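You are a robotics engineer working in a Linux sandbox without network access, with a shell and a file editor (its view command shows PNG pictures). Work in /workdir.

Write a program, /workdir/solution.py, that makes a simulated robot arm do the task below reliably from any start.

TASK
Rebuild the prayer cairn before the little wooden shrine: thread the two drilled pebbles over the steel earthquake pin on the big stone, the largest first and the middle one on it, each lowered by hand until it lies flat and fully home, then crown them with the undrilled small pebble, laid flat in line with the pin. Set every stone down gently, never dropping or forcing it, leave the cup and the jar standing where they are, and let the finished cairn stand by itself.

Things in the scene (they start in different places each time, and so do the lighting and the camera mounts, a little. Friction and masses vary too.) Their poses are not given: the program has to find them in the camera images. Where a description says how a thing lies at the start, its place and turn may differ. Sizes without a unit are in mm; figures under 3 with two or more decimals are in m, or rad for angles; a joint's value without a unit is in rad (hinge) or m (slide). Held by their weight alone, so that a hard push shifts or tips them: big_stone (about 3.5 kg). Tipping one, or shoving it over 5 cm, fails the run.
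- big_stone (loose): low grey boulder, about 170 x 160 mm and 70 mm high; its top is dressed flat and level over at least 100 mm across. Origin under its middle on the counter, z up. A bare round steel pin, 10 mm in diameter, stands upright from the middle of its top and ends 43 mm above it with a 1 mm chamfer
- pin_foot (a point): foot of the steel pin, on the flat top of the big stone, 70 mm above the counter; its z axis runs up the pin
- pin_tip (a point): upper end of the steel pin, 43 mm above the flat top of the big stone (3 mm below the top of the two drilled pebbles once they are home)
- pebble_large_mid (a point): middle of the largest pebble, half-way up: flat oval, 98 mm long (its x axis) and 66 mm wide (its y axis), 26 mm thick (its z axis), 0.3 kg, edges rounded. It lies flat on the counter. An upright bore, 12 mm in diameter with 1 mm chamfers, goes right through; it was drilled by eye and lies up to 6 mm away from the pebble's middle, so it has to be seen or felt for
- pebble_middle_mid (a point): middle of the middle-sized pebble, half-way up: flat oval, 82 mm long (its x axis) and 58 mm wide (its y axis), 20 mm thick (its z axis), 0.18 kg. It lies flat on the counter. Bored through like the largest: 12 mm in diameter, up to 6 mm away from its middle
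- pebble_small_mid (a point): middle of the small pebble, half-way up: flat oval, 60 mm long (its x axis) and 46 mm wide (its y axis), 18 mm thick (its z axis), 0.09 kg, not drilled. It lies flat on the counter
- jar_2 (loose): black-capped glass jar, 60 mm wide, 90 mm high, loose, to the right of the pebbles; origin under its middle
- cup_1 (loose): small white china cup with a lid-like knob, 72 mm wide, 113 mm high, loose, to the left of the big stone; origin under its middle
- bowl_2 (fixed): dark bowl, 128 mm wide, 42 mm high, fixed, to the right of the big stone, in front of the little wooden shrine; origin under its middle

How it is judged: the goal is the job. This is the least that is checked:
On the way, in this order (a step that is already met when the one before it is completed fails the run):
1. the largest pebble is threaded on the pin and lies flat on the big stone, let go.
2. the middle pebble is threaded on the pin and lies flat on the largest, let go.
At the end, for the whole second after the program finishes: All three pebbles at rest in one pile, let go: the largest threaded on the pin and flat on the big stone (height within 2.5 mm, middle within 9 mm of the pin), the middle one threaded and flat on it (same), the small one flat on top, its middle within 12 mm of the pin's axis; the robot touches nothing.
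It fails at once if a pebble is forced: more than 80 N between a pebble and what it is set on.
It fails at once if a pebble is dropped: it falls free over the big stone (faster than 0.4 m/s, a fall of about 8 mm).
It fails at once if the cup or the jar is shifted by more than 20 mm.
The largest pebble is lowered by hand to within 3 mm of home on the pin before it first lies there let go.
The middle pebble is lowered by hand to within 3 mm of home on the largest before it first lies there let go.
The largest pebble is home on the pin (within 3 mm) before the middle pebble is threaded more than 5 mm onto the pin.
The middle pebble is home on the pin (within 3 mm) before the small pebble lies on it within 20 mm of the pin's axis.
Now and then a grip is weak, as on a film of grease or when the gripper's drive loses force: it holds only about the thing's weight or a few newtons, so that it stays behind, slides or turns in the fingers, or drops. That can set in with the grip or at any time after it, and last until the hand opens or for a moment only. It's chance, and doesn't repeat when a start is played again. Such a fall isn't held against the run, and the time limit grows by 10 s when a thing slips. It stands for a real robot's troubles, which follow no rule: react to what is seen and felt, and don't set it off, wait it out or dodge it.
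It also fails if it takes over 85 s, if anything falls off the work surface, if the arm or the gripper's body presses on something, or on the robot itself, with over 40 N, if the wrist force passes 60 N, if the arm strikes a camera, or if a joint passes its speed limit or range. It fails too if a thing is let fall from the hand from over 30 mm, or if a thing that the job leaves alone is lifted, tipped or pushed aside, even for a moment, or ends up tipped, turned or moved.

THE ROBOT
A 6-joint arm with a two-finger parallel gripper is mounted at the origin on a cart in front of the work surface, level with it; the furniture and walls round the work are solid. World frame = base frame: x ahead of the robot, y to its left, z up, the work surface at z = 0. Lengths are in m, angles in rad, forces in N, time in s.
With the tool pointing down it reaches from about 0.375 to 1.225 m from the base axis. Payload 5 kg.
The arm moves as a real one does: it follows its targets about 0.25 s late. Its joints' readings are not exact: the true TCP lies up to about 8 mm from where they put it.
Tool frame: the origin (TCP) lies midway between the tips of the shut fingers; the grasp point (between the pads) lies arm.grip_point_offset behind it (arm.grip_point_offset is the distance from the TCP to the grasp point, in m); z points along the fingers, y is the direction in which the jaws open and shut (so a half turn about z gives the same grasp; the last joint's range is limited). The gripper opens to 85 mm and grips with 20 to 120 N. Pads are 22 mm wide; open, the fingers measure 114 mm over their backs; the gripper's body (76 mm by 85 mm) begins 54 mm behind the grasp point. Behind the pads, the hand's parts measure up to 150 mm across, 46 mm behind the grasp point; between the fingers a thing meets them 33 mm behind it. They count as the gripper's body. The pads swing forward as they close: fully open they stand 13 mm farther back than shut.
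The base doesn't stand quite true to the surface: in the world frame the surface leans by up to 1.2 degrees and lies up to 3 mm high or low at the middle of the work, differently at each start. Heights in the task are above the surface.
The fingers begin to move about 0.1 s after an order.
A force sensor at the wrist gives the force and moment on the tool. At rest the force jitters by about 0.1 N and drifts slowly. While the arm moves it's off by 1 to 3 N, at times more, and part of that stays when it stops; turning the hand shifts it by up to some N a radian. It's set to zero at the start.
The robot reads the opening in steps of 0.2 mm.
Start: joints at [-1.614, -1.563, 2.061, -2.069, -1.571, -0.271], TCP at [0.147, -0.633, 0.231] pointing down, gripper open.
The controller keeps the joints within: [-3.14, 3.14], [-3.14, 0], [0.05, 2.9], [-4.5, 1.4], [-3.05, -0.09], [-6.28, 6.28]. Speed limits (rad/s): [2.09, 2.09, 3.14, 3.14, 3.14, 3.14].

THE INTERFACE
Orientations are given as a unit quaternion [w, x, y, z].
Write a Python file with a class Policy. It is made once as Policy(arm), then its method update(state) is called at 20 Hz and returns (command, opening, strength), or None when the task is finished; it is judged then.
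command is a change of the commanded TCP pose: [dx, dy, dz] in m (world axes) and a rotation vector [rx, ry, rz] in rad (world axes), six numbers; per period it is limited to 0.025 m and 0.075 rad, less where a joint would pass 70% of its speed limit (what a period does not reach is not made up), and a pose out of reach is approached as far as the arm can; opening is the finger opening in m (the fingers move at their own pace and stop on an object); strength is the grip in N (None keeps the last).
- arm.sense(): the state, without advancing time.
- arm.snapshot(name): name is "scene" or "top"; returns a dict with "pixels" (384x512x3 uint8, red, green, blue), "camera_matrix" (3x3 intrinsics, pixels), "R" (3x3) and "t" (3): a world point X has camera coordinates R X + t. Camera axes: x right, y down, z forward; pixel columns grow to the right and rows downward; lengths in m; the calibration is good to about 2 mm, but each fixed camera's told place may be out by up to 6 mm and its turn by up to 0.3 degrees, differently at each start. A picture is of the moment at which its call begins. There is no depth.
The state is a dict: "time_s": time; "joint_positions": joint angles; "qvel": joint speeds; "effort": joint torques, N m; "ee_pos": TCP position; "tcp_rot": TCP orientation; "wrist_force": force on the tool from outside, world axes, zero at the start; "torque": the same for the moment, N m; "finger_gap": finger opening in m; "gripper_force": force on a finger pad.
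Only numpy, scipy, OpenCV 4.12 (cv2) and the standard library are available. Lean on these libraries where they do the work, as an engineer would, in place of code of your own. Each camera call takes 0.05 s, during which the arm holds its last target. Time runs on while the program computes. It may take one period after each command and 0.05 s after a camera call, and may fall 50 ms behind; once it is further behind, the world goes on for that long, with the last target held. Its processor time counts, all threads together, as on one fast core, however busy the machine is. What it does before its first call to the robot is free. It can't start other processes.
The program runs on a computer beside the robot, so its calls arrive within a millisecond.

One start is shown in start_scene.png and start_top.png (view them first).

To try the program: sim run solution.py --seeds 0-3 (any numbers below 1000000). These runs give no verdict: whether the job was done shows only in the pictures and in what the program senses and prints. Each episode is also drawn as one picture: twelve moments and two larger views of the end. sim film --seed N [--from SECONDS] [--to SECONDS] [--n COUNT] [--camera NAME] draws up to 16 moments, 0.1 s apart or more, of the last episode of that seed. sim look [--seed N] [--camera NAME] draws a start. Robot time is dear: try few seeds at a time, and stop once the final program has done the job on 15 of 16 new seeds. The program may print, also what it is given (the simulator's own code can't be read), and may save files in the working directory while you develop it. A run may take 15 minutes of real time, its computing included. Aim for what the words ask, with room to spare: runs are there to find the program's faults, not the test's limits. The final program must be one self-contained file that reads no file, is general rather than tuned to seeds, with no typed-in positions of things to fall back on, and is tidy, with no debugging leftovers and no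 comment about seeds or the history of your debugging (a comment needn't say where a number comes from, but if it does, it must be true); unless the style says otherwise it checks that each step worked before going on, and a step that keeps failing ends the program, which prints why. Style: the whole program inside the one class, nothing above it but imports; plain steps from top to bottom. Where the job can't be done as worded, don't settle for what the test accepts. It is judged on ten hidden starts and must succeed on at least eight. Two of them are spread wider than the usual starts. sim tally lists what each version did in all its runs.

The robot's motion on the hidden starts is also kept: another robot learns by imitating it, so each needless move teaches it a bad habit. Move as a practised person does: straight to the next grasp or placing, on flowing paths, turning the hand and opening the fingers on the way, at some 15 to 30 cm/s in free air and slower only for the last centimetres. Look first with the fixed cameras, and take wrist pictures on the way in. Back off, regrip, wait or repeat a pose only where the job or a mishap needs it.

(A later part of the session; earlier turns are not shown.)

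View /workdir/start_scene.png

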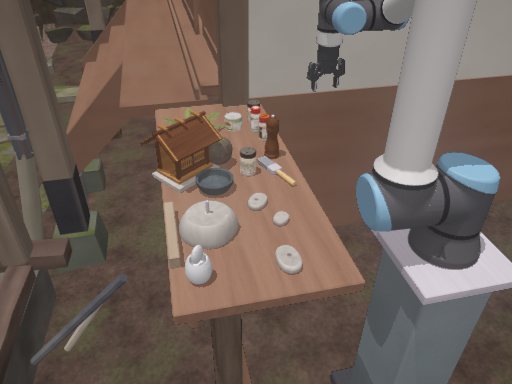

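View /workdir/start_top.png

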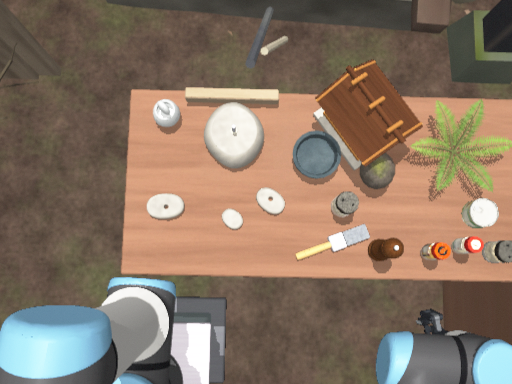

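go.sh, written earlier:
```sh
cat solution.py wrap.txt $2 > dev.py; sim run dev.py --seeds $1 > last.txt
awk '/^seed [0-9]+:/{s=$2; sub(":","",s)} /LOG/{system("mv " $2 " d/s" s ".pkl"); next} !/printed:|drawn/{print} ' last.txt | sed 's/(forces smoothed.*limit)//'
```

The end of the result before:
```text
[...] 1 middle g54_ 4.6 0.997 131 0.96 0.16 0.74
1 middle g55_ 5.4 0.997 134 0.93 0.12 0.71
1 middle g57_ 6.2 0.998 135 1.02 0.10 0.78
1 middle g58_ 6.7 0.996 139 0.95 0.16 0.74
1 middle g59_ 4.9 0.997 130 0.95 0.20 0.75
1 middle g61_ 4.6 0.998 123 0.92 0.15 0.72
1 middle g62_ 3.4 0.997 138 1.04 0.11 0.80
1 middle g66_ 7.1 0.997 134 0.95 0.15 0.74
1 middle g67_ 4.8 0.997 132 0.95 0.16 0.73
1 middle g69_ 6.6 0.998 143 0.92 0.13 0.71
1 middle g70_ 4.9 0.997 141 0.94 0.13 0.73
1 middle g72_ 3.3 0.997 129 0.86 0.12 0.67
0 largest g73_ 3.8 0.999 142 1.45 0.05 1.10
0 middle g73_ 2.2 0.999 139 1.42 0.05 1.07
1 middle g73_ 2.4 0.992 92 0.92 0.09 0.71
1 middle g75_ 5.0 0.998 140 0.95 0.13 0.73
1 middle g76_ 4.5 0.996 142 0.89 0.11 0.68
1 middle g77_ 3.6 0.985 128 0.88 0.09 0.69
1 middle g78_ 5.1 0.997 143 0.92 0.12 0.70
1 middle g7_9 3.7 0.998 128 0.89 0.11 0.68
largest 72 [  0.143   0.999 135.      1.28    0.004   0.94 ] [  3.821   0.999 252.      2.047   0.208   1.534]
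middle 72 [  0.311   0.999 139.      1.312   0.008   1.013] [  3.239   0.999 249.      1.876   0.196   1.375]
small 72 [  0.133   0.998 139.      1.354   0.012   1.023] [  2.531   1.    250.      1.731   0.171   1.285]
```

```bash
cd /workdir && python3 - <<'E'
from ed import Ed
e=Ed('solution.py')
e.rep('''            if np.median(self.patch(top.pixels[..., 2], outline.mean(axis=0), 6, 1)) < 150:
                continue  # too dark: the jar's cap has much the same outline
''','''            rings = np.float32([scale * outline + (1 - scale) * outline.mean(axis=0) for scale in (0.6, 1.25)])
            within, around = cv2.remap(top.pixels[..., 1], rings, None, cv2.INTER_LINEAR)
            if np.median(within / (around + 1.0)) < 1.14:
                continue  # no paler than the counter: the jar has much the same outline
''')
E
python3 v10.py > p.txt; grep FAIL p.txt; grep -E 'g4[0-9]|g7[0-9]|g21' p.txt
sed -i "s/for f in sorted(glob.glob('d\/g\*')):/for f in sorted(glob.glob(sys.argv[1] if len(sys.argv)>1 else 'd\/g*')):/" v10.py; python3 v10.py 'd/g[4-7][0-9]*' >/dev/null
```

View /workdir/z.png

```text
g21_ [-3.9  4. ] [-12.7  -5.6] [ 625.7 -240.5  110.7] 113.0 [0.57, 0.68, 0.63] [ 0.6 -1.2] 1.26 [1.8 1.4] 1.17 0.87 [-3.1  2.8] [-2.5  2.6] 0.22
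g40_ [-0.2  5.2] [-2.8  4.5] [ 638.9 -203.9  112.8] 113.0 [0.76, 0.77, 0.78] [ 0.  -1.4] 1.25 [0.8 1.2] 1.27 0.97 [ 2.8 -2.5] [ 2.2 -3.4] 0.25
g41_ [-1.4 -1.1] [5.2 7.9] [ 629.2 -215.3  113.3] 113.1 [0.82, 0.84, 0.84] [ 0.8 -0.4] 1.28 [ 0.4 -0.4] 1.39 0.98 [-3.   3.3] [-2.8  3.2] 0.24
g42_ [  8.7 -14.1] [  6.9 -13.3] [ 643.2 -201.4  114.2] 113.0 [0.61, 0.57, 0.69] [-2.   2.6] 0.78 [-3.8 -2.8] 1.08 0.80 [ 4.8 -1.8] [-2.5  3.6] 0.22
g43_ [-2.9 11.8] [17.1 -1.3] [ 642.9 -208.8  114.9] 113.0 [0.71, 0.58, 0.76] [0.  0.2] 0.99 [2.  1.8] 1.22 0.97 [-3.9  3. ] [-2.4  3. ] 0.21
g44_ [ 0.6 -5.8] [-2.4  5.7] [ 646.6 -220.   112.1] 112.7 [0.65, 0.69, 0.61] [-0.4 -1.8] 0.95 [-1. -1.] 1.00 0.93 [-1.9  2.7] [ 3.5 -2.3] 0.22
g45_ [-7.  10.9] [ 0.5 15.4] [ 644.1 -175.4  114.1] 113.0 [0.69, 0.74, 0.76] [-0.4 -1.4] 1.13 [3.2 1.6] 1.31 0.97 [ 2.3 -1.9] [ 3.4 -3.5] 0.21
g46_ [ -3.2 -11.5] [ -0.7 -18.4] [ 630.4 -198.9  111.6] 112.6 [0.69, 0.57, 0.72] [-2.4 -0.2] 1.20 [ 0.6 -2. ] 1.32 0.98 [-2.8  3.8] [-3.   3.2] 0.21
g47_ [-1.8 -4.2] [-3.   5.7] [ 636.  -175.5  112.9] 113.0 [0.76, 0.76, 0.77] [ 0.2 -1.2] 1.07 [ 0.2 -1. ] 1.36 0.98 [ 3.1 -3.2] [ 3.2 -2.6] 0.21
g48_ [-0.4  4.3] [-16.2   3.2] [ 631.5 -196.5  111.2] 112.8 [0.73, 0.73, 0.47] [-0.8 -2.4] 1.15 [0.2 1.4] 1.27 0.98 [-3.   2.5] [-3.1  2.7] 0.22
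g49_ [ 1.8 19.4] [-1.8 -1.9] [ 642.4 -191.5  112.5] 112.7 [0.67, 0.77, 0.77] [0.2 1. ] 1.29 [0.6 4.4] 1.38 0.97 [ 3.3 -3. ] [ 2.9 -2.9] 0.25
g70_ [-6.6  6.4] [ 2.6 -2.9] [ 648.7 -168.9  113.4] 113.1 [0.77, 0.79, 0.73] [-0.4 -0.4] 0.89 [3. 1.] 1.32 0.98 [-2.6  3. ] [-1.9  3.2] 0.22
g71_ [6.9 7.5] [-8.6 -8.9] [ 635.4 -182.2  111.9] 112.9 [0.75, 0.75, 0.78] [-1.2 -3. ] 1.20 [-1.6  2.4] 1.28 0.97 [-2.9  3. ] [-2.6  3.3] 0.22
g72_ [  6.  -14.8] [ 7.3 10.2] [ 624.7 -184.   114.6] 113.1 [0.74, 0.74, 0.7] [-0.4 -1.8] 0.97 [-3.  -3.2] 1.32 0.98 [ 2.4 -2.3] [ 2.3 -2.7] 0.21
g73_ [-0.3 11.3] [ 8.7 20.4] [ 645.3 -208.8  114.7] 112.9 [0.65, 0.66, 0.72] [ 0.4 -1. ] 0.87 [0.6 1.8] 1.25 0.87 [ 4.1 -0.8] [ 3.1 -1.8] 0.21
g74_ [-9.3 -7. ] [-10.1  10.1] [ 648.1 -233.7  111. ] 112.9 [0.64, 0.72, 0.72] [ 0.6 -1. ] 0.82 [ 3.  -1.2] 1.09 0.88 [-3.2  3.4] [-2.6  2.7] 0.21
g75_ [3.3 4.5] [11.2 10.9] [ 648.2 -216.8  114. ] 113.0 [0.72, 0.79, 0.83] [-0.4 -1. ] 1.07 [-0.8  0.8] 1.37 0.98 [ 3.4 -2.8] [ 3.1 -2.9] 0.22
g76_ [ 6.3 -3.8] [-11.5   0.9] [ 634.4 -229.6  111.3] 113.0 [0.77, 0.77, 0.79] [ 0.2 -1.6] 1.25 [-2.2  0.2] 1.16 0.97 [-3.   2.8] [-2.5  3.2] 0.22
g77_ [14.3 -5.5] [ 0.4 12. ] [ 625.4 -166.8  114. ] 113.0 [0.74, 0.75, 0.74] [-0.2 -1.6] 1.19 [-5.2 -0.8] 1.24 0.97 [-2.6  3.7] [-2.3  3. ] 0.22
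g78_ [-3.3  7.4] [ 12.6 -11.8] [ 629.5 -224.5  115.6] 113.1 [0.81, 0.79, 0.81] [-0.6 -1.6] 1.16 [2.2 0.6] 1.36 0.97 [ 2.8 -2.8] [ 2.8 -2.9] 0.22
```

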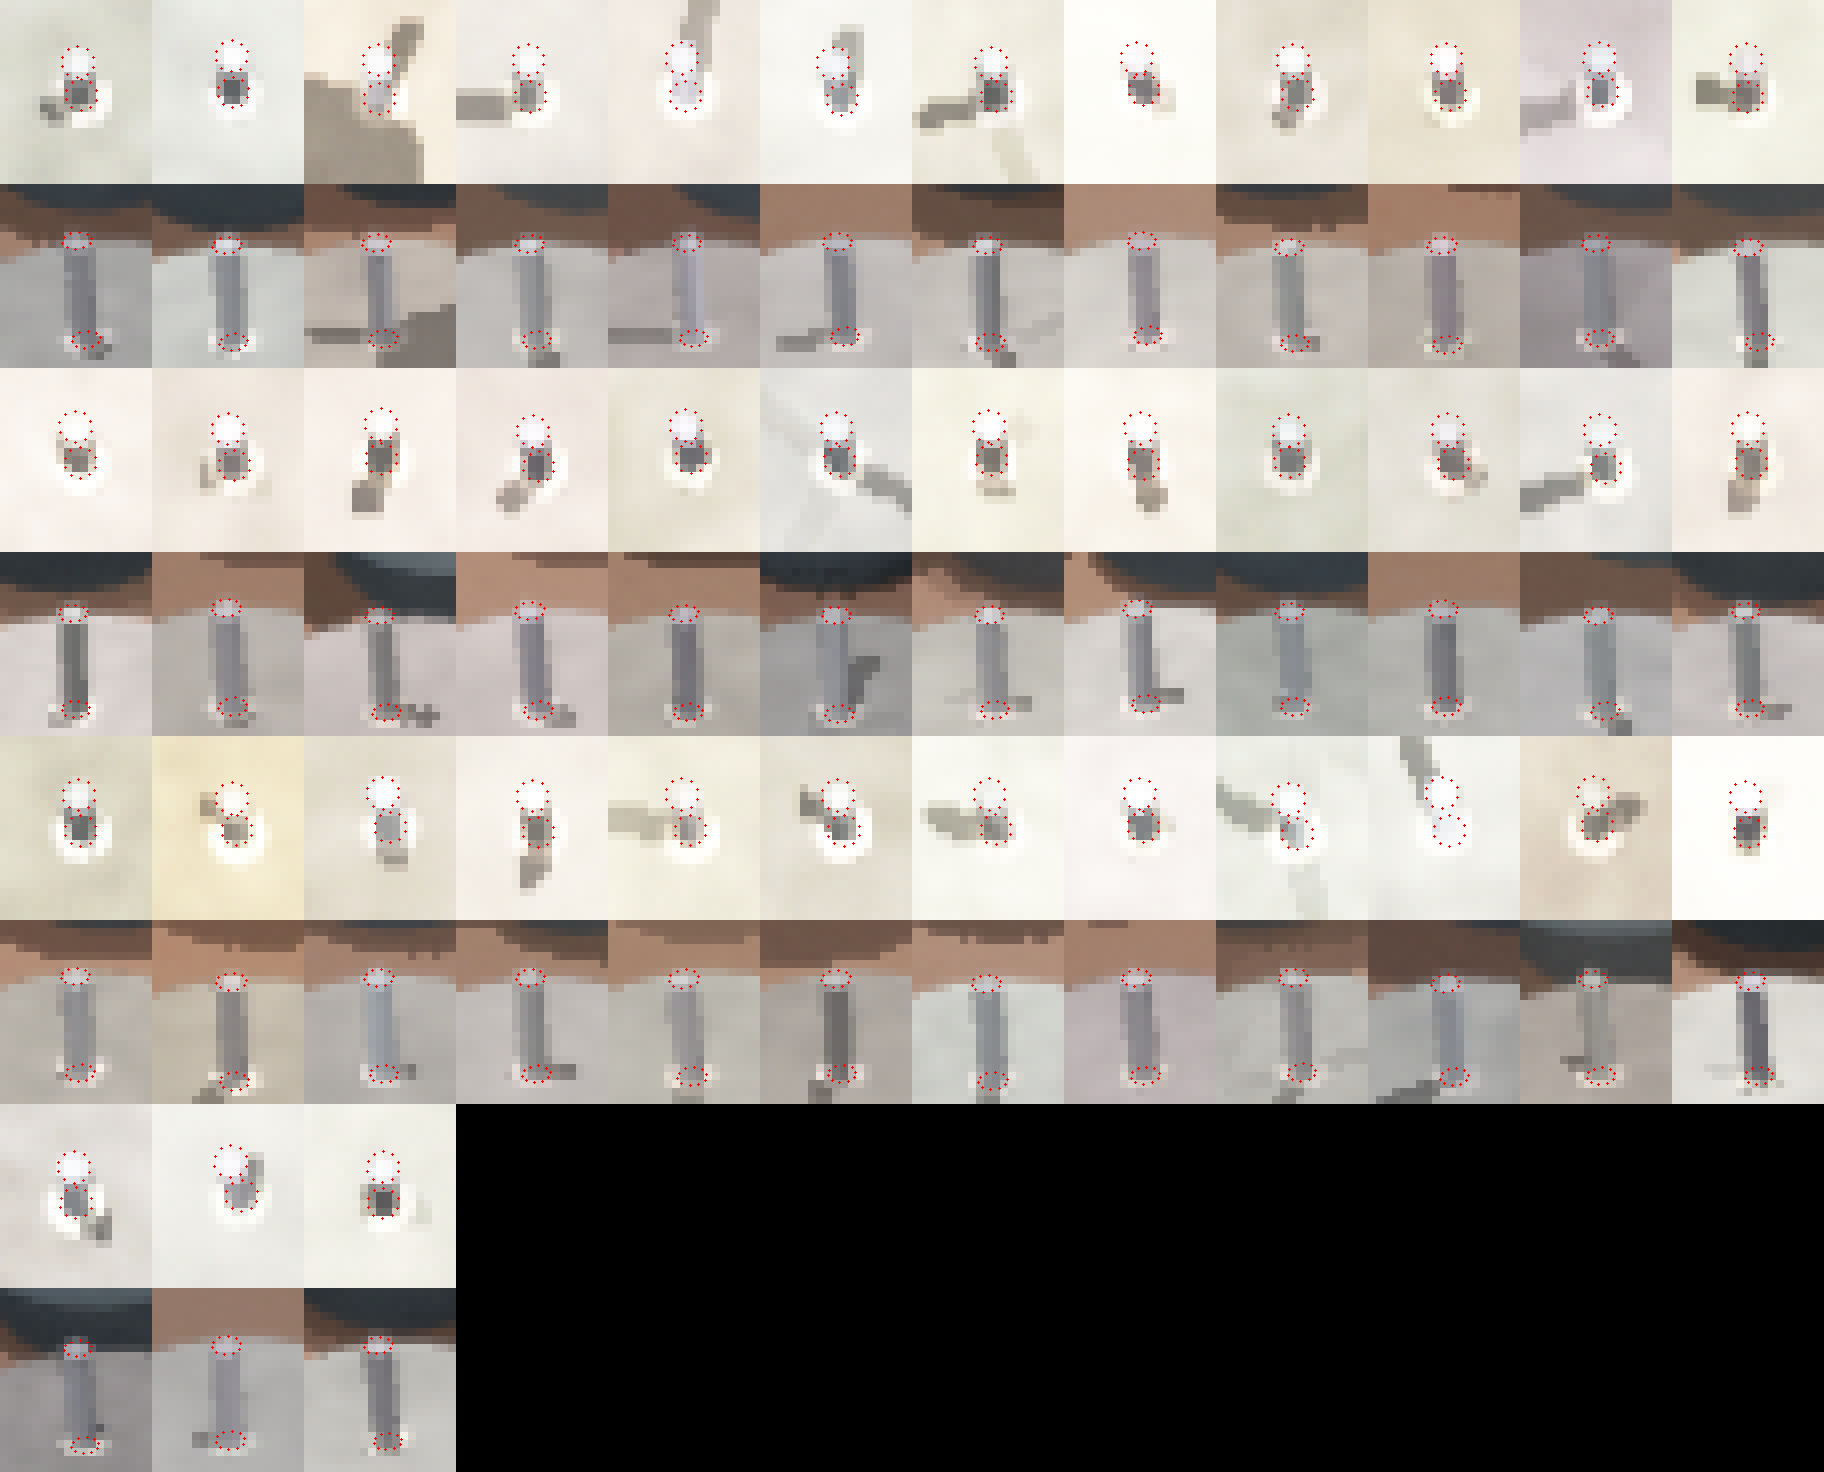

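```bash
cd /workdir && cat > v15.py <<'E'
from off import *
import glob,pickle
R=[];ims=[]
for f in sorted(glob.glob('d/g[0-9]*')):
    d=pickle.load(open(f,'rb')); a=Arm([(0,n,d['state'],d[n]) for n in('top','scene')]); p=Policy(a)
    pb=p.survey(); top=p.picture('top')
    for q in pb[:2]:
        guess=q.mid+q.thickness/2*p.UP
        centre=np.round(p.project(top,guess))
        spot,sur=(p.stencil(top,[p.circle(guess,r)],centre,5,5) for r in (.0058,.012))
        pa=p.patch(top.pixels,centre,9,5)
        A=p.match(pa[...,2],~spot,sur,5,4); B=p.match(p.redness(pa),spot,sur,5,.01); C=p.match(pa[...,0]-pa[...,2],spot,sur,5,3)
        r=[]
        for S in (A,B,C):
            sh,sc=p.peak(S,5); b=p.heading(-q.yaw).apply(p.cast(top,p.project(top,guess)+sh,guess[2])-q.mid)[:2]*1e3; b*=np.sign(b[0]); r+=[*b,sc]
        R.append(r)
        if r[2]<.95 or r[5]<.9:
            np.set_printoptions(precision=2);print(f,q.name,np.array(r))
            ims.append(cv2.resize(cv2.getRectSubPix(top.pixels,(23,23),centre)[...,::-1],None,fx=8,fy=8,interpolation=0))
R=np.array(R); print(R.mean(0),R.std(0),R.min(0),np.abs(R[:,:2]-R[:,3:5]).mean(0),sep='\n'); sheet(ims)
E
python3 v15.py
```

View /workdir/z.png

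```text
d/g15_1842.pkl largest [ 3.16 -2.9   0.98  2.13 -4.22  0.89  1.54 -5.25  0.84]
d/g19_1883.pkl largest [ 3.82 -2.69  0.98  4.12 -2.27  0.89  4.43 -1.84  0.89]
d/g19_1883.pkl middle [ 2.7  -2.06  0.98  1.12 -1.56  0.86  0.57 -1.05  0.81]
d/g1_880.pkl largest [ 3.36 -3.76  0.98  1.14 -4.35  0.85  0.03 -4.65  0.79]
d/g21_1910.pkl largest [ 3.09 -2.79  0.98  2.07 -3.34  0.89  0.74 -4.31  0.77]
d/g22_1913.pkl largest [ 2.79 -3.47  0.98  2.66 -3.97  0.9   2.52 -4.47  0.9 ]
d/g22_1913.pkl middle [ 3.12 -2.81  0.98  2.65 -0.94  0.87  2.26 -0.59  0.86]
d/g23_1921.pkl largest [ 2.88 -2.37  0.98  4.57 -1.49  0.84  5.68 -1.07  0.8 ]
d/g26_1945.pkl largest [ 3.29 -1.7   0.97  3.97 -0.73  0.85  4.64  0.24  0.8 ]
d/g28_1974.pkl largest [ 2.87 -3.31  0.98  2.84 -3.83  0.87  2.8  -4.35  0.91]
d/g28_1974.pkl middle [ 3.2  -2.9   0.98  3.49 -3.33  0.89  3.78 -3.77  0.92]
d/g42_3340.pkl largest [ 4.75 -1.84  0.8   5.12 -1.47  0.89  5.87 -0.74  0.81]
d/g43_3374.pkl largest [ 3.89 -2.96  0.97  4.98 -3.44  0.89  5.32 -3.84  0.87]
d/g44_3371.pkl largest [ 1.93 -2.69  0.93  0.03 -2.58  0.86  0.4   2.27  0.8 ]
d/g45_3368.pkl largest [ 2.33 -1.94  0.97  1.67 -1.62  0.87  1.19 -1.79  0.9 ]
d/g46_3377.pkl largest [ 2.84 -3.8   0.98  0.07  3.52  0.73  4.46  4.87  0.25]
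d/g46_3377.pkl middle [ 2.95 -3.23  0.98  1.79 -3.22  0.87  0.63 -3.22  0.78]
d/g48_3403.pkl largest [ 3.02 -2.51  0.98  4.88 -3.88  0.87  6.05 -5.02  0.78]
d/g50_3409.pkl largest [ 2.48 -1.75  0.96  4.41 -0.88  0.82  4.69 -0.18  0.8 ]
d/g50_3409.pkl middle [ 2.59 -2.73  0.93  2.16 -4.14  0.89  2.16 -4.14  0.92]
d/g54_3446.pkl largest [ 3.18 -3.59  0.98  3.96 -2.76  0.89  4.6  -2.41  0.87]
d/g57_3470.pkl largest [ 3.44 -2.58  0.98  4.33 -1.81  0.86  4.54 -1.32  0.88]
d/g57_3470.pkl middle [ 2.57 -2.66  0.98  2.8  -1.17  0.85  3.22 -0.85  0.85]
d/g62_3516.pkl middle [ 3.43 -2.33  0.98  4.6  -2.55  0.89  4.6  -2.55  0.91]
d/g67_3556.pkl largest [ 4.11 -2.57  0.98  5.28 -2.82  0.89  6.12 -3.49  0.84]
d/g68_3564.pkl middle [ 1.23 -3.06  0.97  0.48 -2.98  0.9   0.48 -2.98  0.91]
d/g72_3596.pkl largest [ 2.36 -2.26  0.98  2.95 -1.27  0.86  3.46 -1.31  0.87]
d/g73_3599.pkl largest [ 4.08 -0.79  0.87  4.77  0.54  0.8   5.27  0.71  0.78]
d/g74_3617.pkl largest [ 3.17 -3.36  0.88  3.17 -3.36  0.95  3.48 -3.77  0.91]
d/g76_3633.pkl largest [ 3.03 -2.77  0.97  2.71 -4.26  0.87  3.1  -4.87  0.88]
d/g77_3636.pkl largest [ 2.55 -3.69  0.97  1.66 -3.21  0.88  1.22 -2.97  0.87]
[ 2.88 -2.88  0.97  2.87 -2.91  0.92  2.88 -2.92  0.9 ]
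[0.5  0.46 0.02 1.1  1.09 0.04 1.47 1.55 0.07]
[ 1.23 -3.94  0.8   0.03 -5.06  0.73  0.02 -5.81  0.25]
[0.78 0.74]
```

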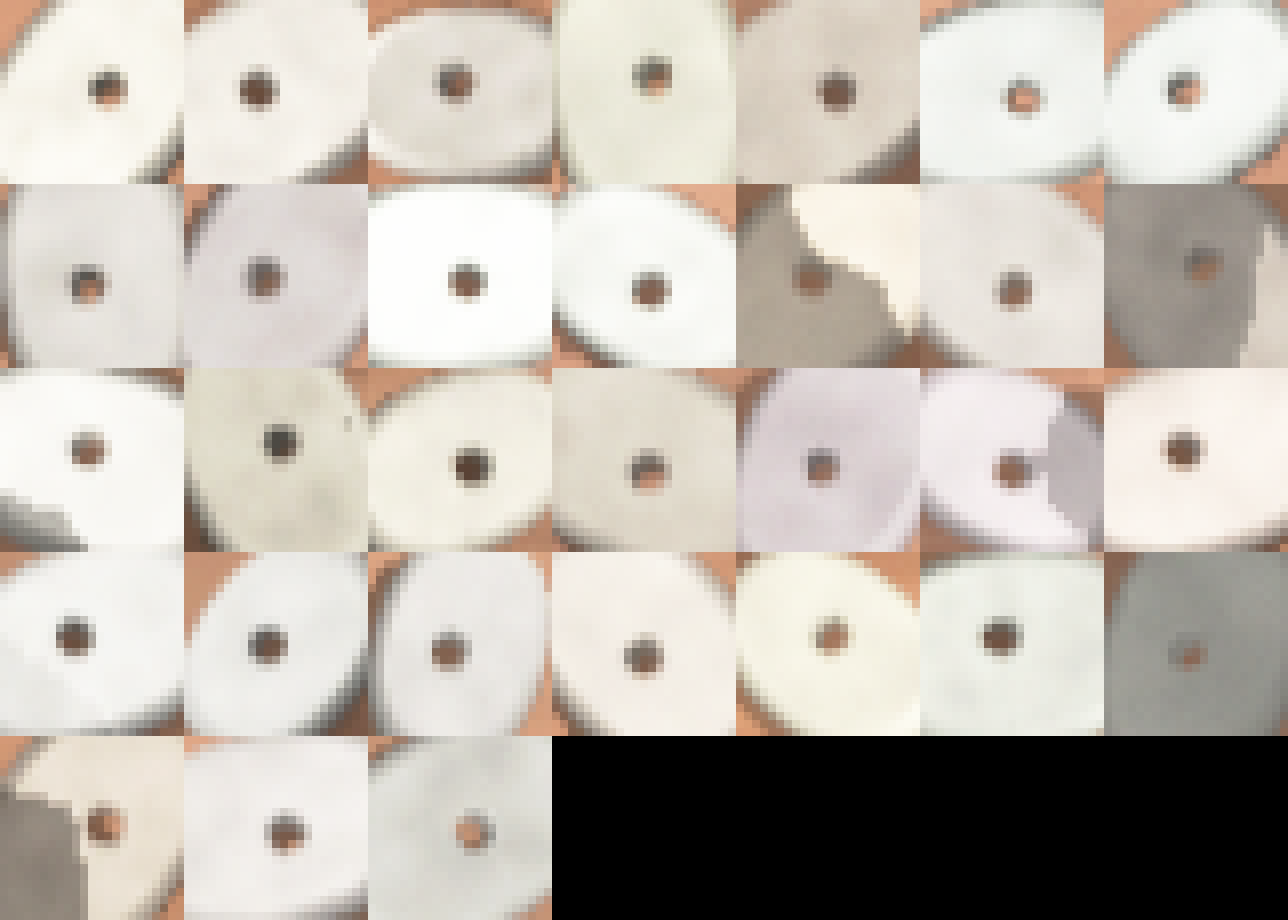

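```bash
cd /workdir && sed -i 's/guess\[2\]) if score > 0.7 else None/guess[2]) if score > 0.6 else None/' solution.py && python3 v10.py | grep -c FAIL; cat go.sh; bash go.sh 203,205,234,100,105 2>&1 | tail -60
```

```text
0
cat solution.py wrap.txt $2 > dev.py; sim run dev.py --seeds $1 > last.txt
awk '/^seed [0-9]+:/{s=$2; sub(":","",s)} /LOG/{system("mv " $2 " d/s" s ".pkl"); next} !/printed:|drawn/{print} ' last.txt | sed 's/(forces smoothed.*limit)//'
    33.2   corr [-0.2  3.1 -0. ] hold z -6.1 c 0.35 yaws -3.139 -1.663 q -0.570 -0.578
    34.6   home err 1.4 complied [-0.  0.] seen True [ 0.3 -2.1] 0.37
    The cairn is built.
seed 234: ran (44.69 s, 0.14 s of it while the program computed)
  peaks : {'wrist_N': 24.11, 'joint_speed': 0.33}
    0.0 shift [-0.3 11.3  0. ] plane [ 8.7 20.4  0.5] pin [ 645.3 -208.8  114.7] [ 0.6 -0.4  0. ]
    7.2 picked largest herr 3.0 gap 64.0 hold [-4.1  0.8 -1.5]
    9.5   corr [-1.6  0.4  0. ] hold z -1.5 c 0.53 yaws -0.329 -1.667 q -0.363 -0.563
    11.1   contact [-3.9  1.5  9.6] dz -0.5
    11.1   corr [-0.  0.  0.] hold z -1.1 c 0.53 yaws -0.329 -1.667 q -0.363 -0.567
    12.2   contact [-3.5  1.6 10.2] dz -0.0
    12.2   corr [-0.  0.  0.] hold z -1.1 c 0.53 yaws -0.329 -1.667 q -0.363 -0.567
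    13.4   contact [-4.2  0.3  8.8] dz -0.1
    14.5   contact [-3.7 -0.2  8. ] dz -1.6
    18.4   home err 0.4 complied [-3.1  1.4] seen True [-2.5  2.5] 0.46
    22.2 picked middle herr 3.0 gap 55.7 hold [-3.1  1.8 -3.5]
    24.3   corr [-1.1  0.3 -0. ] hold z -3.5 c 0.51 yaws -1.085 -1.667 q -0.906 -0.578
    26.0   contact [-3.3  1.3  7.4] dz -0.5
    26.0   corr [ 0.2  0.9 -0. ] hold z -3.0 c 0.51 yaws -1.085 -1.667 q -0.906 -0.565
    27.1   contact [-4.   2.8 10.2] dz 0.1
    27.1   corr [-0.2 -0.9 -0. ] hold z -3.1 c 0.51 yaws -1.085 -1.667 q -0.906 -0.567
    28.3   contact [-4.6 -1.4  8.8] dz -0.2
    31.3   home err 1.2 complied [-1.2  2.1] seen True [-0.8  2.1] 0.44
    35.2 picked small herr 3.0 gap 43.1 hold [ 0.   0.  -6.2]
    The small pebble: it slipped from the fingers.
    35.6 RECOVER [ 447.8 -428.7   24.7] 33.7
    36.4 -> loose
    38.5 picked small herr 3.0 gap 42.9 hold [ 0.   0.  -6.2]
    40.9   corr [-0.4  1.1  0. ] hold z -6.2 c 0.39 yaws -0.913 -1.667 q -1.036 -0.572
    42.3   home err 2.2 complied [-0.  0.] seen True [-1.4 -1.5] 0.40
    The cairn is built.
seed 100: ran (36.58 s, 0.28 s of it while the program computed)
  peaks : {'wrist_N': 20.07, 'joint_speed': 0.44}
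    0.0 shift [-0.5  3.9  0. ] plane [-9.5 -8.4  3.6] pin [ 644.5 -198.   112.1] [ 0.4 -0.3  0. ]
    6.9 picked largest herr 3.3 gap 64.0 hold [ 3.4 -3.3 -1.8]
    9.0   corr [ 2.2  3.4 -0. ] hold z -1.8 c 0.47 yaws -2.559 -1.697 q -0.637 -0.533
    10.3   contact [-1.7  4.   7.6] dz 2.3
    15.8   home err 1.0 complied [0.6 5. ] seen True [-0.2  2. ] 0.64
    19.9 picked middle herr 3.3 gap 55.7 hold [-2.3  3.5 -3.7]
    22.4   corr [ 1.8  0.6 -0. ] hold z -3.7 c 0.48 yaws -3.177 -1.697 q -0.353 -0.540
    26.7   home err -26.7 complied [0.3 0. ] seen True [0.2 0.9] 0.58
    30.4 picked small herr 3.3 gap 42.9 hold [ 0.  0. -6.]
    32.6   corr [ 1.6 -0.4  0. ] hold z -6.0 c 0.34 yaws -2.290 -1.697 q -0.897 -0.549
    34.2   home err -0.0 complied [0. 0.] seen True [0.3 1.9] 0.52
    The cairn is built.
seed 105: ran (34.16 s, 0.16 s of it while the program computed)
  peaks : {'wrist_N': 16.9, 'joint_speed': 0.47}
    0.0 shift [ -8.3 -23.9   0. ] plane [-13.   -7.5   4.9] pin [ 648.8 -147.1  110.8] [ 0.7 -0.4  0. ]
    6.0 picked largest herr 5.3 gap 64.0 hold [-3.1  3.7 -3.8]
    8.3   corr [ 1.9  1.4 -0. ] hold z -3.8 c 0.50 yaws -0.511 -1.699 q -0.825 -0.505
    10.2   contact [-0.5 -3.3  7.6] dz -2.3
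    14.2   home err -0.6 complied [ 0.4 -2.3] seen True [1.5 2.4] 0.61
    17.7 picked middle herr 5.3 gap 55.7 hold [ 2.9 -2.7 -5.4]
    19.7   corr [ 1.6 -3.2  0. ] hold z -5.4 c 0.43 yaws -1.266 -1.699 q -0.637 -0.491
    23.7   home err -0.3 complied [ 0.  -1.3] seen True [0.3 1.8] 0.52
    27.7 picked small herr 5.3 gap 43.1 hold [-0.   0.  -7.6]
    30.2   corr [ 1.5 -4.2 -0. ] hold z -7.6 c 0.33 yaws -1.571 -1.699 q -1.068 -0.503
    31.8   home err -0.2 complied [0. 0.] seen True [1.3 4.4] 0.54
    The cairn is built.
5 run
```

```bash
cd /workdir && grep -v LOG last.txt | head -50 | cut -c1-170; python3 v7.py 100 23.5 27.2 2; ls pics | tail
```

```text
seed 203: ran (34.49 s, 0.19 s of it while the program computed)
  peaks (forces smoothed over 0.04 s; joint_speed as a share of its limit): {'wrist_N': 20.94, 'joint_speed': 0.43}
  printed:
    0.0 shift [  8.8 -14.3   0. ] plane [ 5.7 -9.3 -4.5] pin [ 642.8 -201.4  114. ] [ 0.5 -0.4  0. ]
    7.0 picked largest herr 1.2 gap 64.0 hold [-4.8  1.8  0.3]
    9.0   corr [ 0.2  1.  -0. ] hold z 0.3 c 0.54 yaws -0.769 -1.679 q -0.760 -0.578
    13.9   home err 0.9 complied [-0.   0.8] seen True [-0.3  2. ] 0.46
    18.0 picked middle herr 1.2 gap 55.7 hold [ 2.5 -3.6 -2.1]
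    20.4   corr [ 0.4  1.9 -0. ] hold z -2.1 c 0.48 yaws -0.240 -1.679 q -0.610 -0.561
    24.1   home err 1.9 complied [-0.   0.3] seen True [-0.7 -0.8] 0.44
    28.0 picked small herr 1.2 gap 43.1 hold [ 0.   0.  -5.4]
    30.5   corr [-0.  4. -0.] hold z -5.4 c 0.38 yaws -3.172 -1.679 q -1.005 -0.574
    32.1   home err -0.2 complied [0. 0.] seen True [ 1.1 -0.3] 0.42
    The cairn is built.
seed 205: ran (36.97 s, 0.27 s of it while the program computed)
  peaks (forces smoothed over 0.04 s; joint_speed as a share of its limit): {'wrist_N': 15.65, 'joint_speed': 0.51}
  printed:
    0.0 shift [ 0.6 -5.8  0. ] plane [-2.4  5.7  2.2] pin [ 646.6 -220.   112.1] [ 1.2 -0.9  0. ]
    7.3 picked largest herr 2.3 gap 64.0 hold [-1.9  2.7 -0.8]
    9.3   corr [ 0.4 -1.1  0. ] hold z -0.8 c 0.53 yaws -2.505 -1.663 q -0.514 -0.581
    14.1   home err 1.0 complied [-0.  -0.6] seen True [-0.8 -1.8] 0.48
    17.7 picked middle herr 2.3 gap 55.7 hold [-3.5  2.3 -3.3]
    19.7   corr [ 0.7  0.9 -0. ] hold z -3.3 c 0.48 yaws -0.756 -1.663 q -0.833 -0.591
    23.5   home err 1.1 complied [0. 0.] seen True [-0.6  0.1] 0.43
    27.4 picked small herr 2.3 gap 42.9 hold [ 0.   0.  -6.1]
    The small pebble: it slipped from the fingers.
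    27.8 RECOVER [459.6 -85.4  25.2] 32.3
    28.6 -> loose
    30.7 picked small herr 2.3 gap 43.1 hold [ 0.   0.  -6.1]
    33.2   corr [-0.2  3.1 -0. ] hold z -6.1 c 0.35 yaws -3.139 -1.663 q -0.570 -0.578
    34.6   home err 1.4 complied [-0.  0.] seen True [ 0.3 -2.1] 0.37
    The cairn is built.
seed 234: ran (44.69 s, 0.14 s of it while the program computed)
  peaks (forces smoothed over 0.04 s; joint_speed as a share of its limit): {'wrist_N': 24.11, 'joint_speed': 0.33}
  printed:
    0.0 shift [-0.3 11.3  0. ] plane [ 8.7 20.4  0.5] pin [ 645.3 -208.8  114.7] [ 0.6 -0.4  0. ]
    7.2 picked largest herr 3.0 gap 64.0 hold [-4.1  0.8 -1.5]
    9.5   corr [-1.6  0.4  0. ] hold z -1.5 c 0.53 yaws -0.329 -1.667 q -0.363 -0.563
    11.1   contact [-3.9  1.5  9.6] dz -0.5
    11.1   corr [-0.  0.  0.] hold z -1.1 c 0.53 yaws -0.329 -1.667 q -0.363 -0.567
    12.2   contact [-3.5  1.6 10.2] dz -0.0
    12.2   corr [-0.  0.  0.] hold z -1.1 c 0.53 yaws -0.329 -1.667 q -0.363 -0.567
    13.4   contact [-4.2  0.3  8.8] dz -0.1
    14.5   contact [-3.7 -0.2  8. ] dz -1.6
    18.4   home err 0.4 complied [-3.1  1.4] seen True [-2.5  2.5] 0.46
    22.2 picked middle herr 3.0 gap 55.7 hold [-3.1  1.8 -3.5]
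    24.3   corr [-1.1  0.3 -0. ] hold z -3.5 c 0.51 yaws -1.085 -1.667 q -0.906 -0.578
    26.0   contact [-3.3  1.3  7.4] dz -0.5
    26.0   corr [ 0.2  0.9 -0. ] hold z -3.0 c 0.51 yaws -1.085 -1.667 q -0.906 -0.565
    27.1   contact [-4.   2.8 10.2] dz 0.1
23.52 thread/descend [ 647.  -190.3  119.7] [ 0.1 -0.1 -2. ] [-0.6  0.1 -1. ] [ 0.7 -1.1  1. ] 56.5 27
23.62 thread/descend [ 647.  -190.3  118.9] [ 0.1 -0.1 -1.9] [-0.6  0.1 -1.2] [ 1.5 -0.5  1.1] 56.5 27
23.73 thread/descend [ 647.  -190.3  118.2] [ 0.1 -0.1 -1.9] [-0.6 -0.3 -1.1] [ 1.1 -1.1 -0. ] 56.5 27
23.82 thread/descend [ 647.  -190.3  117.5] [ 0.1 -0.1 -1.9] [-0.5  0.1 -1.2] [ 1.  -1.7 -0.5] 56.5 27
23.93 thread/descend [ 647.  -190.3  116.8] [ 0.1 -0.1 -1.9] [-0.5  0.4 -1.3] [ 1.2 -1.4  0.6] 56.5 27
24.02 thread/descend [ 647.  -190.3  116.1] [ 0.1 -0.1 -1.9] [-0.4  0.2 -1.3] [ 1.4 -1.8  0. ] 56.5 27
24.12 thread/descend [ 647.  -190.3  115.4] [ 0.1 -0.1 -1.9] [-0.2  0.2 -1.1] [ 1.1 -3.9 -0.1] 56.5 27
24.23 thread/descend [ 647.1 -190.3  114.8] [ 0. -0. -2.] [ 0.  0. -1.] [ -3.6 -24.3   0.8] 56.5 27
24.32 thread/descend [ 647.2 -190.4  114.1] [-0. -0. -2.] [ 0.2 -0.1 -0.9] [ -6.5 -38.5   0.7] 56.5 27
24.43 thread/descend [ 647.2 -190.4  113.4] [-0.1  0.  -2. ] [ 0.9 -0.4 -1.1] [ -8.6 -46.3  -0.4] 56.5 27
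24.52 thread/descend [ 647.2 -190.4  112.8] [-0.  0. -2.] [ 1.2 -0.6 -0.9] [ -9.2 -51.4  -0.5] 56.5 27
24.62 thread/descend [ 647.3 -190.4  112.1] [-0.  0. -2.] [ 1.1 -0.3 -1.1] [ -9.3 -55.2  -0.5] 56.5 27
24.73 set_down/descend [ 647.3 -190.4  111.4] [ 0.   0.  -2.1] [ 1.8 -0.2 -0.7] [ -8.5 -54.5  -0.6] 56.5 27
24.82 set_down/descend [ 647.3 -190.4  110.7] [ 0.   0.  -2.2] [ 1.4 -0.2 -0.8] [ -6.8 -51.8   0.2] 56.5 27
24.93 set_down/descend [ 647.3 -190.4  109.9] [ 0.1  0.  -2.4] [ 1.2 -0.  -0.6] [ -6.2 -47.6   0.6] 56.5 27
25.02 set_down/descend [ 647.4 -190.4  109.1] [ 0.1 -0.  -2.3] [ 1.   0.1 -0.7] [ -3.8 -41.2  -0.2] 56.5 27
25.12 set_down/descend [ 647.4 -190.4  108.3] [ 0.  -0.  -2.1] [ 0.6  0.2 -1.1] [ -2.5 -34.5  -0. ] 56.5 27
25.23 set_down/descend [ 647.4 -190.3  107.5] [ 0. -0. -2.] [ 0.3  0.1 -1.2] [ -2.6 -30.9   0.1] 56.5 27
25.32 set_down/descend [ 647.4 -190.3  106.8] [ 0. -0. -2.] [ 0.5  0.2 -1.2] [ -1.5 -28.6   0.1] 56.5 27
25.43 set_down/descend [ 647.5 -190.3  106.1] [ 0. -0. -2.] [ 0.2  0.1 -0.9] [ -2.6 -28.1  -0.2] 56.5 27
25.52 set_down/descend [ 647.5 -190.3  105.3] [-0. -0. -2.] [ 0.4  0.2 -0.7] [ -1.9 -27.7   0.2] 56.5 27
25.62 set_down/descend [ 647.5 -190.3  104.6] [-0. -0. -2.] [ 0.4  0.4 -0.9] [ -1.9 -26.7  -0.9] 56.5 27
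25.73 set_down/descend [ 647.5 -190.3  103.9] [-0. -0. -2.] [ 0.5  0.2 -1.1] [ -2.4 -28.2  -0.9] 56.5 27
25.82 set_down/descend [ 647.5 -190.3  103.2] [-0. -0. -2.] [ 0.2 -0.  -1. ] [ -3.6 -27.3  -1.2] 56.5 27
25.93 set_down/descend [ 647.5 -190.3  102.5] [-0. -0. -2.] [ 0.6  0.2 -1. ] [ -1.8 -27.5  -0.9] 56.5 27
26.02 set_down/descend [ 647.5 -190.3  101.8] [-0. -0. -2.] [ 0.6  0.1 -0.9] [ -1.6 -27.1  -0.3] 56.5 27
26.12 set_down/descend [ 647.5 -190.3  101.1] [-0. -0. -2.] [ 0.5 -0.1 -0.9] [ -2.3 -28.3   0.7] 56.5 27
26.23 set_down/descend [ 647.5 -190.3  100.4] [-0. -0. -2.] [ 0.4 -0.1 -0.8] [ -1.5 -27.5   0.3] 56.5 27
26.32 set_down/descend [ 647.5 -190.4   99.9] [-0.1  0.  -2.1] [-1.3  0.4  3.3] [ 9.7 21.4 -1.5] 56.5 27
26.43 set_down/descend [ 647.6 -190.4   99.2] [-0.1  0.1 -2.2] [-1.2  0.1  3.1] [ 5.1 20.7 -2.2] 56.5 27
26.52 set_down/descend [ 647.6 -190.4   98.6] [-0.1  0.1 -2.2] [-1.1  0.1  3. ] [ 4.2 19.4 -1.4] 56.5 27
26.62 set_down/descend [ 647.6 -190.5   97.9] [-0.1  0.1 -2.2] [-1.   0.4  3. ] [ 4.5 18.3 -1.5] 56.5 27
26.73 let_go/hold [ 647.6 -190.5   97.2] [-0.1  0.1 -2.1] [-1.2  0.5  3.4] [ 4.7 18.5 -2.1] 56.5 27
26.93 let_go/hold [ 647.6 -190.4   96. ] [-0.1  0.1 -1.4] [-1.2  0.2  3.3] [ 4.9 18.3 -2. ] 56.8 27
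27.02 pick/travel/move [ 647.5 -190.4   95.4] [-0.   0.   0.6] [-0.4  0.2  0.4] [ 2.4 -1.1 -0. ] 68.4 0
27.12 pick/travel/move [ 647.4 -190.4   95. ] [ 0.  -0.   8.7] [-0.4  0.2  0.3] [ 2.7 -1.4  0.9] 69.1 0
film_80_112.png
film_80_113.png
film_80_114.png
film_80_115.png
film_81_100.png
film_83_105.png
film_83_106.png
film_9_5.png
part_0_1.png
part_1_12.png
```

```bash
cd /workdir && python3 v7.py 205 26.6 28.2 1;  python3 v7.py 234 34.6 35.8 1; cat gf.py; python3 gf.py | tail -40
```

```text
26.62 pick/grip/settle [459.6 -85.4  18.6] [ -0.1   0.1 -10.7] [-0.8 -0.5  0.3] [-0.8 -1.7 -2.8] 57.0 0
26.67 pick/grip/settle [459.6 -85.4  16.1] [-0.   0.  -8.4] [-0.8 -1.  -0.1] [ 0.1 -1.8 -3. ] 57.0 0
26.72 pick/grip/settle [459.6 -85.3  13.9] [-0.   0.  -6.3] [-1.2 -0.4  0.2] [-0.1 -1.4 -2.4] 57.0 0
26.77 pick/grip/settle [459.5 -85.3  12.2] [-0.   0.  -4.5] [-1.2 -0.1  0.5] [ 1.6 -1.7 -1.8] 57.0 0
26.82 pick/grip/settle [459.5 -85.3  10.8] [ 0.  -0.  -3.2] [-1.1 -0.3  0.1] [ 1.1 -0.6 -2.8] 57.0 0
26.87 pick/grip/settle [459.5 -85.3   9.8] [ 0.  -0.  -2.2] [-1.1 -0.5 -0.1] [-0.5 -1.  -3.2] 57.0 0
26.92 pick/grip [459.5 -85.3   9.1] [ 0.  -0.  -1.4] [-1.1 -0.5  0.2] [ 0.5 -0.8 -2.5] 57.0 0
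26.97 pick/grip [459.5 -85.3   8.6] [ 0.  -0.  -0.9] [-1.2 -0.4  0.2] [ 0.7 -1.6 -1.7] 57.0 0
27.02 pick/grip [459.5 -85.3   8.3] [ 0.  -0.  -0.5] [-1.  -0.3  0.2] [ 1.3 -1.7 -2.7] 57.0 0
27.07 pick/grip [459.5 -85.3   8.1] [ 0.  -0.  -0.1] [-1.  -0.2  0.3] [ 0.8 -1.6 -2.6] 51.7 0
27.12 pick/grip [459.5 -85.3   8. ] [0.  0.  0.2] [-1.2 -0.2  0.2] [-0.1 -0.2 -3.1] 48.2 0
27.17 pick/grip [459.5 -85.3   7.9] [0.  0.  0.4] [-1.2 -0.2  0.3] [-0.  -1.2 -3.4] 46.0 0
27.22 pick/grip [459.6 -85.4   7.9] [-0.   0.   0.6] [-1.6 -0.5  2.4] [-6.9 18.9 -2.4] 45.1 3
27.27 pick/grip [459.6 -85.4   8.1] [-0.1  0.1  0.7] [-2.4  0.   5.2] [ 5.  46.6 -2.3] 44.4 16
27.32 pick/grip [459.7 -85.5   8.2] [-0.2  0.2  0.7] [-2.7 -0.1  5.9] [ 4.9 48.6 -2.4] 43.6 32
27.37 carry/travel/move [459.8 -85.5   8.4] [-0.2  0.2  2.3] [-1.6 -0.5  4.6] [-8.8 19.4 -2.4] 42.9 50
27.42 carry/travel/move [459.7 -85.4   8.5] [-0.2  0.1  5.5] [-0.7 -0.6  0.2] [-3.5 -7.5 -3.9] 42.9 51
27.47 carry/travel/move [459.5 -85.3   8.6] [ 0.  -0.  10.2] [-1.1 -0.3 -0.9] [ 0.2 -1.2 -2.4] 42.9 51
27.52 carry/travel/move [459.4 -85.3   9.1] [ 0.1 -0.1 16. ] [-1.3 -0.4 -1.1] [-0.1 -0.5 -1.9] 42.9 51
27.57 carry/travel/move [459.4 -85.2  10.2] [ 0.1 -0.1 22.7] [-1.1 -0.3 -1.5] [ 0.7 -1.1 -2.2] 44.0 23
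27.62 carry/travel/move [459.4 -85.2  12.2] [ 0.2 -0.1 30. ] [-1.3 -0.1 -1.6] [ 0.7  1.5 -2.7] 44.2 18
27.67 carry/travel/move [459.4 -85.3  15.3] [ 0.2 -0.1 36.3] [-1.  -0.8 -0.5] [-9.5  1.5 -3.7] 44.2 5
27.72 carry/travel/move [459.5 -85.3  19.6] [ 0.   0.  41.3] [-0.5  1.1  4.7] [40.9 -1.  -3.8] 40.3 6
27.77 recover/still_holding [459.6 -85.4  25.2] [-0.1  0.1 35.8] [-0.8  0.  -0.9] [ 1.5  0.4 -2.4] 32.3 0
27.82 recover/still_holding [459.7 -85.4  31.7] [-0.1  0.1 29.2] [-0.7 -0.1 -0.5] [-0.7  0.2 -2.5] 24.4 0
27.87 recover/still_holding [459.8 -85.5  38.8] [-0.3  0.2 22.2] [-0.9 -0.4  0.2] [ 0.8 -0.7 -2.1] 16.3 0
27.92 recover/hold [460.  -85.6  45. ] [-0.5  0.3 16. ] [-0.8 -0.4  2.1] [-0.8 -2.3 -2.5] 8.4 0
27.97 recover/hold [460.1 -85.6  49.8] [-0.5  0.3 11.1] [-0.6 -0.3  1.3] [ 0.1 -1.6 -2.6] 0.9 0
28.02 recover/hold [460.  -85.6  53.3] [-0.5  0.3  7.6] [-0.5 -0.5  0.9] [ 0.  -1.2 -2.4] 0.0 0
28.07 recover/hold [459.9 -85.5  55.8] [-0.4  0.2  5.2] [-0.8 -0.4  0.4] [ 1.   0.2 -2.7] 5.9 0
28.12 recover/hold [459.8 -85.5  57.5] [-0.3  0.2  3.5] [-0.8 -0.6  0.3] [ 0.3 -0.7 -4.2] 13.4 0
28.17 recover/hold [459.7 -85.4  58.7] [-0.2  0.1  2.3] [-1.2 -0.3  0.4] [ 1.3 -0.5 -1.8] 20.9 0
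34.64 pick/grip/settle [ 447.8 -428.7   11.7] [ 0.  -0.  -4.5] [-0.4  0.1  0.1] [-0.3 -1.7  0. ] 57.0 0
34.69 pick/grip/settle [ 447.8 -428.6   10.3] [ 0.  -0.  -3.2] [-0.2  0.2  0.1] [-0.  -0.7 -0.7] 57.0 0
34.74 pick/grip/settle [ 447.8 -428.6    9.3] [ 0.  -0.1 -2.2] [-0.3  0.3  0.1] [ 0.7 -0.2 -0.8] 57.0 0
34.79 pick/grip [ 447.8 -428.6    8.6] [ 0.  -0.  -1.4] [-0.   0.1  0.4] [-0.5 -0.5 -0.1] 57.0 0
34.84 pick/grip [ 447.8 -428.6    8.1] [ 0.  -0.  -0.9] [0.1 0.  0.5] [-0.2 -1.3 -0.2] 57.0 0
34.89 pick/grip [ 447.8 -428.7    7.8] [ 0.  -0.  -0.5] [-0.1 -0.1  0.5] [-1.2 -1.  -0.7] 57.0 0
34.94 pick/grip [ 447.9 -428.7    7.6] [ 0.  -0.  -0.1] [-0.3  0.1  0.6] [-0.2 -0.7 -0.3] 51.7 0
34.99 pick/grip [ 447.9 -428.7    7.5] [ 0.  -0.   0.2] [-0.2  0.2  0.5] [-0.5 -0.8 -0.6] 48.2 0
35.04 pick/grip [ 447.9 -428.7    7.4] [ 0.  -0.   0.4] [-0.2  0.2  0.7] [-2.6  4.2 -0.6] 46.0 0
35.09 pick/grip [ 447.9 -428.7    7.5] [-0.   0.   0.6] [-0.5  1.4  2.9] [30.   6.  -0.3] 45.1 4
35.14 pick/grip [ 448.  -428.8    7.6] [-0.1  0.1  0.6] [-0.4  1.7  4.3] [36.7  8.2 -1. ] 44.4 17
35.19 pick/grip [ 448.  -428.8    7.8] [-0.1  0.1  0.7] [-0.1  1.6  4.2] [34.9  1.9 -0.8] 43.6 33
35.24 carry/travel/move [ 448.  -428.9    7.9] [-0.1  0.2  2.2] [0.4 1.  3. ] [ 13.1 -11.5  -0.2] 43.1 50
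35.29 carry/travel/move [ 448.  -428.8    8. ] [-0.1  0.1  5.5] [0.3 0.  0.6] [-5.5 -6.1 -0.2] 42.9 51
35.34 carry/travel/move [ 447.9 -428.7    8.1] [-0.   0.  10.1] [ 0.1  0.3 -0.6] [ 1.3 -1.1 -0.8] 42.9 50
35.39 carry/travel/move [ 447.8 -428.6    8.6] [ 0.1 -0.1 16. ] [ 0.1  0.4 -0.3] [ 2.7 -0.4 -0.1] 44.2 19
35.44 carry/travel/move [ 447.8 -428.6    9.7] [ 0.1 -0.1 22.8] [ 0.1  0.6 -0.7] [ 0.6 -2.2 -0.3] 44.7 11
35.49 carry/travel/move [ 447.8 -428.5   11.7] [ 0.1 -0.2 30.2] [ 0.6  0.4 -0.8] [ 1.1 -4.7 -0.5] 44.7 9
35.54 carry/travel/move [ 447.8 -428.5   14.8] [ 0.1 -0.2 36.5] [ 0.7 -0.2 -0.1] [ 1.  -4.2 -0.5] 44.4 2
35.59 carry/travel/move [ 447.8 -428.6   19.1] [ 0.1 -0.1 41.5] [0.8 0.6 4.2] [ 18.8 -19.7  -1.2] 41.1 5
35.64 recover/still_holding [ 447.8 -428.7   24.7] [ 0.   0.  35.9] [ 0.3  0.2 -0.7] [ 1.4 -2.  -0.7] 33.7 0
35.69 recover/still_holding [ 447.9 -428.7   31.4] [ 0.   0.1 29.3] [-0.1  0.4 -0. ] [ 1.9 -0.5  0.6] 25.7 0
35.74 recover/still_holding [ 448.  -428.9   38.5] [-0.1  0.2 22.2] [-0.3 -0.4  1.5] [ 0.7 -0.8 -0.4] 17.6 0
35.79 recover/hold [ 448.1 -429.1   44.8] [-0.2  0.4 15.9] [-0.1  0.6  0.9] [ 0.2 -2.5  0.4] 9.7 0
import sys
from ld import load
for s in sys.argv[1:]:
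    L,P=load(f'd/s{s}.pkl'); o=['%.1f:%.0f/%.1f'%(l['time_s'],l['gripper_force'],l['finger_gap']*1e3) for l in L if l['tag'].split('/')[0] in('carry','thread','set_down','crown') and l['gripper_force']<42]
    if o: print(s,len(o),o[::max(1,len(o)//8)])
```

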